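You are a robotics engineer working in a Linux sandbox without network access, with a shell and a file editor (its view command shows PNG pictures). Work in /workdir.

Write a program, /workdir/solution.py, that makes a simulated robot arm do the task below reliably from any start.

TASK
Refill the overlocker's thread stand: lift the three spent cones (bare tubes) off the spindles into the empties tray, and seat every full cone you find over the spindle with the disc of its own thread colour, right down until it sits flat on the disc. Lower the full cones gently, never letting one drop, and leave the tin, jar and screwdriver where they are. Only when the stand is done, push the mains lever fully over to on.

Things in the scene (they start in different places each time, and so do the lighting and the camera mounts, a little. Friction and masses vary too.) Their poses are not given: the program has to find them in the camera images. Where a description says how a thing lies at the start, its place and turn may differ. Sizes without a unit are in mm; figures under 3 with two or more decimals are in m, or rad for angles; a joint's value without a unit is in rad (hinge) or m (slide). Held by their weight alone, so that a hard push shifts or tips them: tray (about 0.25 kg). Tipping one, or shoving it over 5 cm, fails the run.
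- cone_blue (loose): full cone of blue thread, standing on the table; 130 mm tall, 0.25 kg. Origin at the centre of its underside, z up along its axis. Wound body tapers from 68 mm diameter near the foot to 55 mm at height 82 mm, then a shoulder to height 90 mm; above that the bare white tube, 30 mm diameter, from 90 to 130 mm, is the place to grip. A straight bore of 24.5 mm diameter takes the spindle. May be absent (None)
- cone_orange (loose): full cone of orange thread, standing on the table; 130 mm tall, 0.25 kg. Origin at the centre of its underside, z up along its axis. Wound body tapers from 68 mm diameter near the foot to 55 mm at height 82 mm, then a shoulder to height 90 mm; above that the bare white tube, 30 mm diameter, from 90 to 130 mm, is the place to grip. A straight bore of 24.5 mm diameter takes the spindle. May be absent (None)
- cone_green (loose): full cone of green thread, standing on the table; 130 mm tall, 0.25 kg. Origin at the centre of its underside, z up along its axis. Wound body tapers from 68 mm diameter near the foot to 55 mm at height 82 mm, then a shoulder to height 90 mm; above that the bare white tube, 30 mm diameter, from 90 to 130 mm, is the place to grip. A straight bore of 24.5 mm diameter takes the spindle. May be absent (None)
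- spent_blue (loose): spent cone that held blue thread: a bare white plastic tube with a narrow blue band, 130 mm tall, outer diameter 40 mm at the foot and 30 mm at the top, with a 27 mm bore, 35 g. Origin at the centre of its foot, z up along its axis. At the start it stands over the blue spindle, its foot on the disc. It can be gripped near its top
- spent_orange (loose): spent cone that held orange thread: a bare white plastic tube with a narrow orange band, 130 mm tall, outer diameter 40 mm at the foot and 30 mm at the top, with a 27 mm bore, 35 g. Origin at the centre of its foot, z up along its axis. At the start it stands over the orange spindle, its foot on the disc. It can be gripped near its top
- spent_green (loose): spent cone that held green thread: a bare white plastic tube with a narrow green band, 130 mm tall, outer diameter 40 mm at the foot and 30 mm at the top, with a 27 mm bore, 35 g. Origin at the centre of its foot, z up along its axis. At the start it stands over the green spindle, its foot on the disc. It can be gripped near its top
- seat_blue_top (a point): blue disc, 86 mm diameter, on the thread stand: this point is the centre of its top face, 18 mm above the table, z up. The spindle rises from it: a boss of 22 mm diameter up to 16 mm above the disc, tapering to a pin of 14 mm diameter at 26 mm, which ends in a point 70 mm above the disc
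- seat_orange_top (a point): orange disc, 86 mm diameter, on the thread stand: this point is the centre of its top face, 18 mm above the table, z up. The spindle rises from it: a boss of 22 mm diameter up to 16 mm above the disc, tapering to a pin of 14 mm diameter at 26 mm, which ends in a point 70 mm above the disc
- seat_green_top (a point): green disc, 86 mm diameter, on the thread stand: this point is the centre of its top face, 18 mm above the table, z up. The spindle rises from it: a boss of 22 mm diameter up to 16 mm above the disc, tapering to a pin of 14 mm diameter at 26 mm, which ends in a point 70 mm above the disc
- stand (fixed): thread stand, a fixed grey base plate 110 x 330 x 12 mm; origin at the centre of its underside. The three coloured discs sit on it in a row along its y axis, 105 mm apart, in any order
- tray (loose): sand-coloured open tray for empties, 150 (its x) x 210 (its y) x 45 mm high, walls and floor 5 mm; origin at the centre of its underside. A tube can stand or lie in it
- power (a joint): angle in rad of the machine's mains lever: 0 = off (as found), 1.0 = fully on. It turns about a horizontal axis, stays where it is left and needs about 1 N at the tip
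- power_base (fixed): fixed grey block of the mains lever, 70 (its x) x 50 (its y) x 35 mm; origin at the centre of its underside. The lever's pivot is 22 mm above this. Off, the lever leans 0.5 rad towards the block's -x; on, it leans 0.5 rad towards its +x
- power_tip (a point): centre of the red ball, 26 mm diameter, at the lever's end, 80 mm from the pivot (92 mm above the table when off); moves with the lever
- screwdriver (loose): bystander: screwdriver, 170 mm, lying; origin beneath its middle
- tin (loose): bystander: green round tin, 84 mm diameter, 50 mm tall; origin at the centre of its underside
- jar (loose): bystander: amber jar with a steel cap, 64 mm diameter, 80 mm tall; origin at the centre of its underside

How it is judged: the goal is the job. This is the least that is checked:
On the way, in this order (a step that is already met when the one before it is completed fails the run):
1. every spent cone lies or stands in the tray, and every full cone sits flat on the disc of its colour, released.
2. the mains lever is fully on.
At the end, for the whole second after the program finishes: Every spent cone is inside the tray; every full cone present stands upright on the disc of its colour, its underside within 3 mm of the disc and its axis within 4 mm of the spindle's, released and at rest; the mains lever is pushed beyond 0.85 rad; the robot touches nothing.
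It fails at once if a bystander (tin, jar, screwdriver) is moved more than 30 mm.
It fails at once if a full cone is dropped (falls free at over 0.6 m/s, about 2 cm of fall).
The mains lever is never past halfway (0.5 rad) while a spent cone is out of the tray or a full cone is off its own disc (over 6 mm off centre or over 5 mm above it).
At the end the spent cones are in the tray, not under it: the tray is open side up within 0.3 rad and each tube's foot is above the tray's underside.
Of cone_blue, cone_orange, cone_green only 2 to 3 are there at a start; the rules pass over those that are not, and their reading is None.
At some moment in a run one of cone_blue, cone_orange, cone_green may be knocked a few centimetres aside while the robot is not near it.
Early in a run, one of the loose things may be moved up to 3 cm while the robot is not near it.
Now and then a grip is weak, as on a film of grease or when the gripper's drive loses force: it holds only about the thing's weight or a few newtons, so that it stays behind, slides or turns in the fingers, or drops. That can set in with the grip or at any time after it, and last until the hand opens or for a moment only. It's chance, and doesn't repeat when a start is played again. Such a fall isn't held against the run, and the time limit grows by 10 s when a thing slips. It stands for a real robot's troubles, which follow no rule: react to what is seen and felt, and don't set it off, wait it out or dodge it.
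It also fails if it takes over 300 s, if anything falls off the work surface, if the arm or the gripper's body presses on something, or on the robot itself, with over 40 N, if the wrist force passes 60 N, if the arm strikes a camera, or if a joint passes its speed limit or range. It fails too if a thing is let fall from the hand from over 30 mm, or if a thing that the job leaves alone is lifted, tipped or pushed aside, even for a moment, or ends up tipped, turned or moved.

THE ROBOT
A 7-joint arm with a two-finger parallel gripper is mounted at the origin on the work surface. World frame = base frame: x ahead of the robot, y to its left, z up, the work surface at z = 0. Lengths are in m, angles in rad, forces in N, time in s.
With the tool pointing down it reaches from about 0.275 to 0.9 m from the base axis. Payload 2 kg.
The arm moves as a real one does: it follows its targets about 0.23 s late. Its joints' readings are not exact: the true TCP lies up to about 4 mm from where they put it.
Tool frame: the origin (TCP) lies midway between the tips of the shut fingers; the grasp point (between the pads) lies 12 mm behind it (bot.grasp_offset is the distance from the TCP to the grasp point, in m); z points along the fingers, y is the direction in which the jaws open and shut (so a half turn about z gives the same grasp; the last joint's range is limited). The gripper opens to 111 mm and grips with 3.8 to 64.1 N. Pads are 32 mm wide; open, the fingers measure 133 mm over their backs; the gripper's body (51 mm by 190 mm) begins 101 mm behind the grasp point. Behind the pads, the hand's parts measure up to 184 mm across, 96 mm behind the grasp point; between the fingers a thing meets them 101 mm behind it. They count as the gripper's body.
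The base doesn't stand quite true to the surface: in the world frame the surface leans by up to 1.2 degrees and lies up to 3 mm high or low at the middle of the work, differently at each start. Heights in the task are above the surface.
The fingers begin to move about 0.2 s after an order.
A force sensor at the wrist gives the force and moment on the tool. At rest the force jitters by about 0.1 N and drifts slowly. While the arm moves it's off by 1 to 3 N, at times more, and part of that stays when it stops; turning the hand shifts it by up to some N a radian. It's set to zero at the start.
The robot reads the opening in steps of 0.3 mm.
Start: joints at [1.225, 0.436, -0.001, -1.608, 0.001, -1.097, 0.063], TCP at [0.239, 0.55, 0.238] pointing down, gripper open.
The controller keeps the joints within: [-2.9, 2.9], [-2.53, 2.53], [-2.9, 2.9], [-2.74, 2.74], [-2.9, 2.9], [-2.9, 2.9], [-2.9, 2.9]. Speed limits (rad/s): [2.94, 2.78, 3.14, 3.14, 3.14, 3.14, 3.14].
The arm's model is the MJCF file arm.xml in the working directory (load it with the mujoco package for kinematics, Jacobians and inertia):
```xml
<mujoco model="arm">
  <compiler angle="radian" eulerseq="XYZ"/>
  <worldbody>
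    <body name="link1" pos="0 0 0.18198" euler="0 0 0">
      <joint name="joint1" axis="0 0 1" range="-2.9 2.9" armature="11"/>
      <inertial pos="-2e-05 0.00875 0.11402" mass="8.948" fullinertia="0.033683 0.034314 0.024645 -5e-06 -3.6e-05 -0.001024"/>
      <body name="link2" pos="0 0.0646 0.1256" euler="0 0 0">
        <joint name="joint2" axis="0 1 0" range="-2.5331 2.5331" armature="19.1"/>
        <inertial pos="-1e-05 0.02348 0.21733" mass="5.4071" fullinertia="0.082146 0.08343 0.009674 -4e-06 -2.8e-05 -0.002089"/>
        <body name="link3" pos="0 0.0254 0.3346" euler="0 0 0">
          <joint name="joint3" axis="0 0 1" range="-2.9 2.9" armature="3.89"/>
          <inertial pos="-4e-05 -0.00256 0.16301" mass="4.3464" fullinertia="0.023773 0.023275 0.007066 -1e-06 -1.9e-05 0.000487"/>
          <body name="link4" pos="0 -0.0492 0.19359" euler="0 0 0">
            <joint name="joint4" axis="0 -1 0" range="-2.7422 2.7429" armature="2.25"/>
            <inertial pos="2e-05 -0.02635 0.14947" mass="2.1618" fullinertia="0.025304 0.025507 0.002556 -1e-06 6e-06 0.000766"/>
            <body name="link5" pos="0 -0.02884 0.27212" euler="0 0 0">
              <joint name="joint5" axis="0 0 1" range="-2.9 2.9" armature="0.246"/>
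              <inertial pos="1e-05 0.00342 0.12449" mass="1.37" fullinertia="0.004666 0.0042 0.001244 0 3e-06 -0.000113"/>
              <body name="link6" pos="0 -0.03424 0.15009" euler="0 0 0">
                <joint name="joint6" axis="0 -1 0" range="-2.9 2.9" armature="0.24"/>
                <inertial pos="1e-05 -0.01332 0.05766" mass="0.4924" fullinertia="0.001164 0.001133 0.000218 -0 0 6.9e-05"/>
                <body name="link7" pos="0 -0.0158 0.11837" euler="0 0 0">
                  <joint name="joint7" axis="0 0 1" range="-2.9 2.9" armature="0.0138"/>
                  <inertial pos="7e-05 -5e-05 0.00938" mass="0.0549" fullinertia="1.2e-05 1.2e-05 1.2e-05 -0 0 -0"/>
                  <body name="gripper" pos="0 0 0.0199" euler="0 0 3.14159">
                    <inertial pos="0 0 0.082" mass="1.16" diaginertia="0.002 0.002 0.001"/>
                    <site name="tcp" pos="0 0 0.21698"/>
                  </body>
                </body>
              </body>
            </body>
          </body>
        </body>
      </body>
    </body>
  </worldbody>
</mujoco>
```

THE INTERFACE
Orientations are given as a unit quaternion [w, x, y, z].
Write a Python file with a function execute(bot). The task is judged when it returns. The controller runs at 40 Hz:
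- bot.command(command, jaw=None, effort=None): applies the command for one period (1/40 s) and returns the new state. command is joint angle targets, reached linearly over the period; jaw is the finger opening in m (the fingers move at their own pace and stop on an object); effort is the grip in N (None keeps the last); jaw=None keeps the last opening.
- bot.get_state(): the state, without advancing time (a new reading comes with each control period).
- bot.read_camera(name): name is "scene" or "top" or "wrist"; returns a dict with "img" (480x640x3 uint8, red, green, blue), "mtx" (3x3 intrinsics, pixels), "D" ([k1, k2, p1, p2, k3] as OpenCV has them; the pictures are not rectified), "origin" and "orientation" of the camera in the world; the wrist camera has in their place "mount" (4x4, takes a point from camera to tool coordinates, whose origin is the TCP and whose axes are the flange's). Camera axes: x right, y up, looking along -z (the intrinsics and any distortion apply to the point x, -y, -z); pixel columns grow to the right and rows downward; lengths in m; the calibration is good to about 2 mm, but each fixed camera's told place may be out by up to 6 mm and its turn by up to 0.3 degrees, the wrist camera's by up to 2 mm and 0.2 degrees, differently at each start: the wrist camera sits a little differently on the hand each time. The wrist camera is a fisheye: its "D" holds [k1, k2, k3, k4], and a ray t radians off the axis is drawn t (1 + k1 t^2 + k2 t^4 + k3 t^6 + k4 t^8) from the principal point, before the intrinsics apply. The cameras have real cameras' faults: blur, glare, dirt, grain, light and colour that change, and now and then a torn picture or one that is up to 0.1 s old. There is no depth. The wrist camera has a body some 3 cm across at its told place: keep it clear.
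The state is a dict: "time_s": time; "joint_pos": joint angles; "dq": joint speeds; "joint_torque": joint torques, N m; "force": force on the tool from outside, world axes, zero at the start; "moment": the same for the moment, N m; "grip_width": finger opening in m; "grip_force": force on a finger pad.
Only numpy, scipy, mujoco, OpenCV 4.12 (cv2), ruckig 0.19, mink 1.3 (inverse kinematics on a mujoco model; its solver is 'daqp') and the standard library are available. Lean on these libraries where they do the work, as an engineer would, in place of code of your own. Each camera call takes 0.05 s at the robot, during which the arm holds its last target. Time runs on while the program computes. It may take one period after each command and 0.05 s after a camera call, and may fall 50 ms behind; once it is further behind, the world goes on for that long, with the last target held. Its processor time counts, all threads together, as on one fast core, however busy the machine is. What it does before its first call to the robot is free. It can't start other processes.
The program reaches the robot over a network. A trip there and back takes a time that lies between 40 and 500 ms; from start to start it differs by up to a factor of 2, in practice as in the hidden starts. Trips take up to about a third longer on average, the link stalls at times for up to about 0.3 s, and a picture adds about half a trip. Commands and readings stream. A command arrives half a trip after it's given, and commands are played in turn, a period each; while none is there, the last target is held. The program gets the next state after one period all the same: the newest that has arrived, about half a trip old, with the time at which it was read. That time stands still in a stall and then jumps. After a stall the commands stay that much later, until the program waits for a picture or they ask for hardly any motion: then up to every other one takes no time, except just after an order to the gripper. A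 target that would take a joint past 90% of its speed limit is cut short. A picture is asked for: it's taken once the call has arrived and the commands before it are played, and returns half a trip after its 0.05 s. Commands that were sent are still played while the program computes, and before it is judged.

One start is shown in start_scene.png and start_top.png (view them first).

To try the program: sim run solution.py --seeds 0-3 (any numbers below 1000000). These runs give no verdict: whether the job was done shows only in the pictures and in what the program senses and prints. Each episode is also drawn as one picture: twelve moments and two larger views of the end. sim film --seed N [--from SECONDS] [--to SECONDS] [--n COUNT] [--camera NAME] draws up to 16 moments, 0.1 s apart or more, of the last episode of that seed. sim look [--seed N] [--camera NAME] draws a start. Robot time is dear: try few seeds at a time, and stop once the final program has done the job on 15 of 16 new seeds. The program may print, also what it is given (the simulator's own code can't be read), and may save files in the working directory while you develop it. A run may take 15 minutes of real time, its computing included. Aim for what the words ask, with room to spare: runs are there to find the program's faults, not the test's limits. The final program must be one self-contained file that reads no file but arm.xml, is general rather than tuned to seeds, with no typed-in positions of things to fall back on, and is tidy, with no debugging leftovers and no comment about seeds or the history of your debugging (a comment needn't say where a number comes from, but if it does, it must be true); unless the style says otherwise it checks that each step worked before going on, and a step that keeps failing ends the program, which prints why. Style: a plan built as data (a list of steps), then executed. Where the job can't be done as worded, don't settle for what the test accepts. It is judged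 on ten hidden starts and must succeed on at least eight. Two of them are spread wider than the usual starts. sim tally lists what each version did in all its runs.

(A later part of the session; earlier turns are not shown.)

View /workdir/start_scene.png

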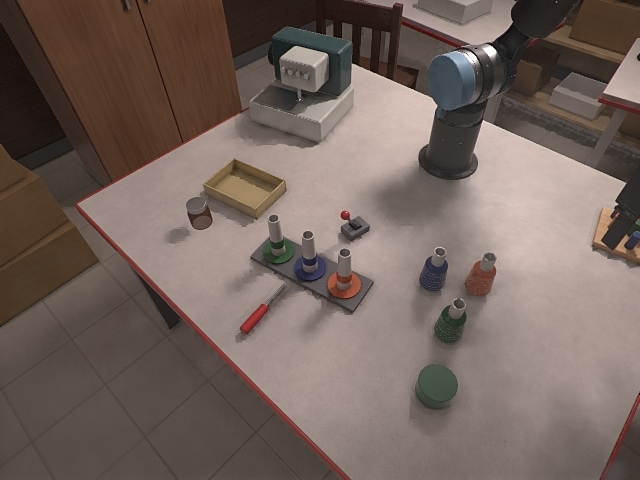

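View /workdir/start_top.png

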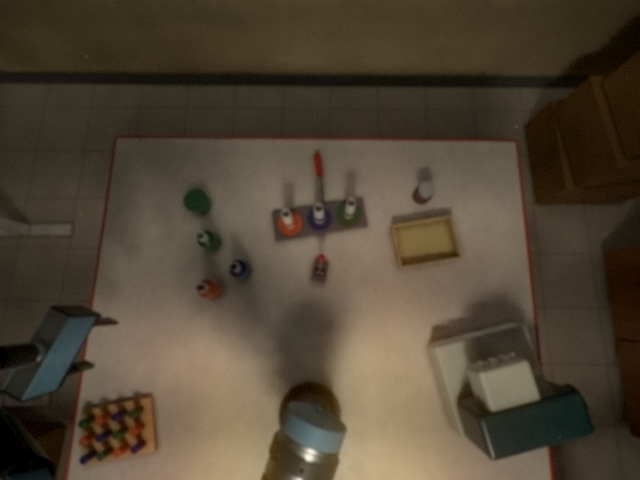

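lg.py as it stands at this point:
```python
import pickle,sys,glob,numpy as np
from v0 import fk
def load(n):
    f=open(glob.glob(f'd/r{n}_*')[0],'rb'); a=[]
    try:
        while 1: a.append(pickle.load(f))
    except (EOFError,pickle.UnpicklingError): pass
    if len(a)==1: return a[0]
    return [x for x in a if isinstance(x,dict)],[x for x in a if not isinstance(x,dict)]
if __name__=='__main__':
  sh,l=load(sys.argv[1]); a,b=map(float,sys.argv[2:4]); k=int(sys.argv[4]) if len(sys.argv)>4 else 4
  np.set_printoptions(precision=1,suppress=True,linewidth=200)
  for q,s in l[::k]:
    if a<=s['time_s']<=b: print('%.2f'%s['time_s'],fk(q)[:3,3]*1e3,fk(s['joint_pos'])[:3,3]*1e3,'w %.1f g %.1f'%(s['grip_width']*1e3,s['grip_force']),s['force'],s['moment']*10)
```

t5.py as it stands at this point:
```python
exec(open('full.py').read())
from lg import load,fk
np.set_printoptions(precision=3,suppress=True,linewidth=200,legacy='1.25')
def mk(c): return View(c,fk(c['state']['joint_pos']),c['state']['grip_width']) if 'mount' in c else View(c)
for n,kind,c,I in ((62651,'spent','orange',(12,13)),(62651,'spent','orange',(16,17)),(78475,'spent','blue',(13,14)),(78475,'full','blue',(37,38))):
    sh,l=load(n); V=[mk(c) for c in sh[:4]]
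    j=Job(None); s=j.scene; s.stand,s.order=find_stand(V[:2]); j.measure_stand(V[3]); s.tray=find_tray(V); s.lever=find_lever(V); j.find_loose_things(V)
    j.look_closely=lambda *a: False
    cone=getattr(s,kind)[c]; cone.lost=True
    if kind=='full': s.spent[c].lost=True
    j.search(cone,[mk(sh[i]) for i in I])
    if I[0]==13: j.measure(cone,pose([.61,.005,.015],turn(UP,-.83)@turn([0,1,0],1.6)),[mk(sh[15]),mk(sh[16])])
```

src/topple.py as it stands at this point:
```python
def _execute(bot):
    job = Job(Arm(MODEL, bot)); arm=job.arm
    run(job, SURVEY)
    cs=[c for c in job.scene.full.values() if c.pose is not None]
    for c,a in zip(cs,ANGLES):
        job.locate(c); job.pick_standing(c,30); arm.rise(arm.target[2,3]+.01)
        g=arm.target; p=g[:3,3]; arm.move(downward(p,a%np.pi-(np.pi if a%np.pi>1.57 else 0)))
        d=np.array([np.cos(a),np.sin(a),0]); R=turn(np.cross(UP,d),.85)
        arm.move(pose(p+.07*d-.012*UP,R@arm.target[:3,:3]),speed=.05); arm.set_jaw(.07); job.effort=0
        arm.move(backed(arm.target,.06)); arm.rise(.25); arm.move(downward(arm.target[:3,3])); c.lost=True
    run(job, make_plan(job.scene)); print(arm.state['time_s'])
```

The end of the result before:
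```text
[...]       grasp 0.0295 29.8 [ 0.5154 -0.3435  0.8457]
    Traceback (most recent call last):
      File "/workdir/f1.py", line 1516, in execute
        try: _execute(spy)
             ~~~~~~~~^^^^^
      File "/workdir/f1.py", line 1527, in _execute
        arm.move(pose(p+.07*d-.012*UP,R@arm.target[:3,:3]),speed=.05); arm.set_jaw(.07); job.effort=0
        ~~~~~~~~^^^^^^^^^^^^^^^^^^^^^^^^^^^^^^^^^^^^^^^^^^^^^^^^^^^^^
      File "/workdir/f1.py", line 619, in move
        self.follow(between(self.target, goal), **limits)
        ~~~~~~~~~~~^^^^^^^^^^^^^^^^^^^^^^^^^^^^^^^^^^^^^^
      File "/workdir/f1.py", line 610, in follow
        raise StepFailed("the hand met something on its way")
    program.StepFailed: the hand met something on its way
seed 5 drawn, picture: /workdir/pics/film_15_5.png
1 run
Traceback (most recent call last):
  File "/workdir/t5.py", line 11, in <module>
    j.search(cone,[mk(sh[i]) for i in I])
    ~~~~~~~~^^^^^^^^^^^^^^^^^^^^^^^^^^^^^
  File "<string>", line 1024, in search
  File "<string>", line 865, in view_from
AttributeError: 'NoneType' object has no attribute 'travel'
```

```bash
cd /workdir; wc -l src/* full.py; grep -c "^def \|^class " full.py; grep "^def \|^class \|    def " full.py | sort | uniq -d; python lg.py 13314 19 26 8; sed -i 's/j.look_closely=/j.view_from=lambda *a:None; j.look_closely=/' t5.py; python t5.py | grep -e search -e measure
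```

```text
   143 src/a_head.py
   332 src/b_vision.py
   205 src/c_arm.py
   816 src/d_job.py
    11 src/topple.py
    22 src/z_dbg.py
  1496 full.py
  3025 total
51
        def free(points):
19.10 [381.  244.9 139.3] [380.8 244.5 151. ] w 69.9 g 0.0 [ 0.6 -0.4 -0.9] [-0.2 -0.4 -0.2]
19.29 [381.  244.9 128.1] [380.7 244.4 142.2] w 69.9 g 0.0 [ 0.6 -0.5 -0.4] [-0.2 -0.4 -0.1]
19.49 [381.  244.9 116.1] [381.7 245.2 138.1] w 69.9 g 0.0 [ 0.5 -0.   0.2] [-0.  -0.3 -0.2]
19.69 [381.  244.9 104.3] [381.2 244.8 126.7] w 69.9 g 0.0 [ 0.5  0.1 -0.2] [-0.2 -0.2 -0.2]
19.89 [381.  244.9 100.9] [381.1 244.7 114.7] w 69.9 g 0.0 [ 0.4 -0.3 -0.3] [-0.4 -0.1  0.2]
20.09 [381.  244.9 100.9] [380.9 244.5 104.4] w 69.9 g 0.0 [ 0.2 -0.6 -0.3] [-0.2 -0.2 -0.1]
20.29 [381.  244.9 100.9] [381.1 244.7 101.6] w 69.9 g 0.0 [ 0.3 -0.4 -0. ] [-0.1 -0.2 -0. ]
20.49 [381.  244.9 100.9] [381.3 244.9 101.4] w 69.9 g 0.0 [ 0.5 -0.4  0.2] [-0.2 -0.2  0.1]
20.69 [381.  244.9 100.9] [381.2 244.8 101. ] w 60.2 g 0.0 [ 0.6 -0.7 -0. ] [-0.3 -0.2  0. ]
20.89 [381.  244.9 100.9] [381.1 244.7 100.9] w 29.5 g 29.8 [ 0.5 -0.2  0.7] [-0.1 -0.4  0. ]
21.09 [381.  244.9 101.7] [381.1 244.7 100.9] w 29.5 g 29.8 [ 0.5 -0.4  0.7] [-0.1 -0.2 -0. ]
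21.30 [381.1 244.9 109.9] [381.1 244.7 100.9] w 29.5 g 29.8 [ 0.6 -0.3  0.7] [-0.1 -0.4  0.1]
21.49 [381.1 244.9 110.8] [379.8 243.7 102. ] w 29.5 g 29.9 [ 0.1 -0.4 -2.9] [-0.4  0.1 -0.1]
21.69 [381.1 245.  110.8] [381.1 244.9 109. ] w 29.5 g 29.9 [ 0.7 -0.1 -2.4] [ 0.2 -0.6 -0.2]
21.89 [381.1 245.  110.8] [381.  244.9 110.6] w 29.5 g 29.9 [ 0.5  0.  -2.7] [-0.1 -0.2 -0.1]
22.09 [381.1 245.  110.8] [380.9 245.2 110.7] w 29.5 g 29.9 [ 0.9 -0.1 -3. ] [ 0.  -0.3 -0.1]
22.29 [381.1 245.  110.8] [380.9 245.2 110.7] w 29.5 g 29.9 [ 0.6  0.3 -2.7] [-0.1 -0.2 -0. ]
22.49 [381.1 245.  110.8] [380.9 245.2 110.7] w 29.5 g 29.8 [ 0.4 -0.5 -2.7] [-0.1 -0.3 -0.1]
22.69 [381.1 245.  110.8] [380.9 245.3 110.7] w 29.5 g 29.9 [ 0.6 -0.1 -2.9] [-0.1 -0.3 -0.4]
22.89 [381.1 245.  110.8] [380.8 245.2 110.7] w 29.5 g 29.9 [ 0.2  0.  -2.7] [-0.1 -0.2 -0.3]
23.09 [381.1 245.1 110.8] [380.9 245.2 110.7] w 29.5 g 29.9 [ 0.8 -0.6 -3.2] [-0.3 -0.3 -0.3]
23.30 [380.2 247.6 110.4] [380.9 245.2 110.7] w 29.5 g 29.9 [-0.  -0.5 -2.8] [-0.3 -0.1 -0.1]
23.49 [377.9 254.5 109.1] [381.  245.6 111.2] w 29.5 g 29.9 [ 0.5 -0.8 -2.5] [-0.4 -0.3 -0.3]
23.70 [374.7 263.7 107.4] [380.2 248.4 111. ] w 29.5 g 29.9 [ 0.1 -1.1 -3. ] [ 0.3 -0.  -0.4]
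23.89 [371.5 273.  105.8] [377.2 255.3 109.6] w 29.5 g 29.9 [ 0.2 -0.  -2.4] [ 2.   0.4 -0.3]
24.09 [368.4 282.3 104.1] [373.4 264.9 107.6] w 29.5 g 29.9 [ 0.4 -0.8 -2.7] [ 4.1  1.4 -0.3]
24.29 [365.2 291.6 102.4] [370.7 274.3 106.8] w 29.5 g 29.8 [-2.6  1.2 13. ] [-2.2  6.4 -2.1]
  search [(0.86, [0.653, -0.08, 0.02], [0.0, -0.0, 1.0]), (0.57, [0.68, -0.086, 0.011], [0.0, -0.0, 1.0]), (0.4, [0.64, -0.069, 0.036], [0.95, -0.31, -0.04]), (0.4, [0.638, -0.083, 0.025], [0.99, 0.04, 0.11]), (0.38, [0.655, -0.049, 0.026], [0.57, -0.81, 0.13])]
  search [(1.2, [0.653, -0.081, 0.02], [0.0, -0.0, 1.0]), (0.52, [0.671, -0.056, 0.018], [-0.0, -0.0, 1.0])]
  search [(0.84, [0.61, 0.01, 0.025], [0.65, -0.75, -0.13]), (0.83, [0.61, 0.01, 0.025], [0.65, -0.75, -0.14]), (0.65, [0.506, 0.19, 0.013], [0.0, -0.0, 1.0]), (0.63, [0.666, -0.058, 0.028], [-0.6, 0.78, -0.18]), (0.62, [0.668, -0.051, 0.014], [-0.74, 0.67, 0.09]), (0.56, [0.636, -0.02, -0.006], [0.0, 0.0, 1.0]), (0.54, [0.521, 0.194, 0.012], [-0.0, 0.0, 1.0]), (0.51, [0.481, 0.173, 0.013], [0.0, 0.0, 1.0])]
  measure spent blue cone [0.611 0.009 0.02 ] [ 0.644 -0.761 -0.074] [0.929 0.845] True
  search [(1.11, [0.492, 0.199, 0.015], [-0.0, -0.0, 1.0]), (1.1, [0.492, 0.2, 0.015], [0.0, -0.0, 1.0]), (0.53, [0.569, -0.505, 0.02], [0.03, 1.0, 0.06]), (0.53, [0.576, -0.504, 0.02], [-0.03, 1.0, 0.07])]
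```

```bash
cd /workdir; sed -i 's/arm.target\[2,3\]+.01)/arm.target[2,3]+.022)/; s/p+.07\*d-.012\*UP/p+.07*d-.017*UP/' src/topple.py; (cat dev.py src/topple.py; echo 'ANGLES=[1.9]') > f1.py;  sim run f1.py --seeds 5 | cut -c1-250 | grep -v -e '  tray' -e '  stand'
```

```text
seed 5: ran (219.87 s, 2.99 s of it while the program computed)
  peaks (forces smoothed over 0.04 s; joint_speed as a share of its limit): {'wrist_N': 15.83, 'joint_speed': 0.41}
  printed:
    log d/r59031_.pkl
      0.0 s  survey the table
      survey blue 0.15 [0.268 0.734 0.   ]
      survey orange 0.75 [0.3826 0.2458 0.0055]
      survey green 0.65 [0.5731 0.2926 0.0037]
      jar 0.21724359948875283
      bystanders [[0.627, 0.459, 0.005], [0.857, -0.045, -0.001], [0.707, -0.046, -0.001], [0.705, -0.41, -0.004]] tray [ 0.5596 -0.4282 -0.01  ] lever [0.4274 0.079  0.0006]
      6.4 s  measure the tray
      local 0.85
      measure full orange cone [ 0.3802  0.2459 -0.0017] [ 0.0074 -0.0071  0.9999] [0.7302 0.8614] True
      grasp 0.0295 30.0 [ 0.2427 -0.6765  2.5013]
     29.8 s  move the spent green cone to the tray
      measure spent green cone [ 0.627  -0.1186  0.0129] [ 0.0063 -0.0043  1.    ] [0.0869 0.4906 0.7736] True
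      grasp 0.0312 12.0 [ 0.2721 -0.17    0.345 ]
      set down True [-0.0001 -0.0001  0.0032] 0.03124
      measure spent green cone [ 0.594  -0.4823 -0.0078] [-0.0002 -0.0046  1.    ] [0.2494 0.434  0.9057] True
     47.2 s  move the spent orange cone to the tray
      measure spent orange cone [ 0.6374 -0.0143  0.0144] [ 0.0004 -0.0059  1.    ] [0.     0.566  0.7925] True
      grasp 0.0312 12.0 [ 0.0433 -0.6804  0.4521]
      set down True [-0.     -0.0001  0.0026] 0.03124
      measure spent orange cone [ 0.5328 -0.4898 -0.0074] [-0.0043 -0.0059  1.    ] [0.3795 0.5001 0.8679] True
     65.1 s  move the spent blue cone to the tray
      measure spent blue cone [0.6472 0.0899 0.016 ] [ 0.0047 -0.0047  1.    ] [0.1428 0.6604 0.8113] True
      grasp 0.0312 12.0 [ 0.044  -0.4754  0.2454]
      set down True [ 0.0001 -0.0002  0.0032] 0.03124
      measure spent blue cone [ 0.5866 -0.4223 -0.0076] [ 0.0028 -0.0037  1.    ] [0.     0.3019 0.8302] True
     83.4 s  check the tray
      measure spent blue cone [ 0.5876 -0.4237 -0.0061] [-0.0002  0.0069  1.    ] [0.    0.598 0.802] True
      measure spent orange cone [ 0.5319 -0.4898 -0.0077] [-0.0005 -0.0097  1.    ] [0.2684 0.5743 0.9505] True
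      measure spent green cone [ 0.595  -0.482  -0.0077] [-0.0032 -0.0076  1.    ] [0.0707 0.6931 0.8713] True
     88.0 s  seat the full green cone
      local 0.76
      measure full green cone [ 0.5906  0.2543 -0.0021] [-0.007  -0.0021  1.    ] [0.5066 0.8317] True
      grasp 0.0295 16.9 [ 0.4677 -0.3242  0.5545]
      held [-0.0001 -0.0004  0.1025] [-0.0043  0.0009 -1.    ] [0.1508 0.6661]
      in hand 0.92 [-0.001  0.   ] 0.93
      seated True [ 0.     -0.0001 -0.0028]
      measure full green cone [ 0.6268 -0.1177  0.0112] [-0.0007 -0.004   1.    ] [0.1887 0.9057] True
    111.4 s  seat the full orange cone
      search [(0.65, [0.337, 0.296, -0.001], [0.0, 0.0, 1.0]), (0.59, [0.347, 0.268, 0.029], [-0.39, 0.92, -0.05]), (0.52, [0.588, 0.024, 0.049], [0.95, -0.31, -0.08])]
      measure full orange cone [ 0.3372  0.2955 -0.0159] [0.0111 0.     0.9999] [0.3366 0.3406] False
      measure full orange cone [0.3482 0.2681 0.0297] [-0.3955  0.9126 -0.1034] [0.6634 0.559 ] True
      grasp 0.0293 54.9 [-1.0251  0.3342  0.4824]
      set down True [-0.0002  0.0004  0.0112] 0.029252
      local 0.85
      measure full orange cone [ 0.3438  0.241  -0.0025] [ 0.0058 -0.0074  1.    ] [0.7813 0.8911] True
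      grasp 0.0295 17.0 [ 0.2896 -0.7732  2.5394]
      held [-0.0012 -0.0009  0.1026] [ 0.0101  0.0042 -0.9999] [0.6347 0.4745]
      in hand 0.87 [-0.     0.025] 0.87
      seated True [ 0.0002 -0.     -0.0028]
      measure full orange cone [ 0.6391 -0.014   0.0144] [-0.0041 -0.0012  1.    ] [0.2264 0.8491] True
    175.4 s  seat the full blue cone
      search []
      search [(0.63, [0.184, -0.556, -0.013], [0.0, 0.0, 1.0]), (0.43, [0.418, 0.082, -0.002], [-0.0, -0.0, 1.0])]
      measure full blue cone [ 0.1947 -0.5555 -0.0092] [0.0011 0.0001 1.    ] [0.     0.2161] False
      measure full blue cone [ 0.4146  0.0873 -0.0044] [-0.0006  0.0005  1.    ] [0.     0.2476] False
             there is no full blue cone on the table
    196.9 s  check the stand
      measure full orange cone [ 0.6387 -0.0134  0.0149] [-0.001  -0.0092  1.    ] [0.2961 0.9505] True
      measure full green cone [ 0.6273 -0.1185  0.0148] [-0.0003 -0.0024  1.    ] [0.3095 0.8416] True
    201.7 s  measure the mains lever
      lever [ 0.4261  0.0806 -0.0043] -2.947857681260319 -2.962594260353296 [0.9109 0.6931 0.8317]
    206.3 s  push the mains lever to on
      pushed True -0.0005508956847961119
      angle 1.0 0.025000000000000022 0.9991477273155907
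    218.4417
seed 5 drawn, picture: /workdir/pics/film_16_5.png
1 run
```

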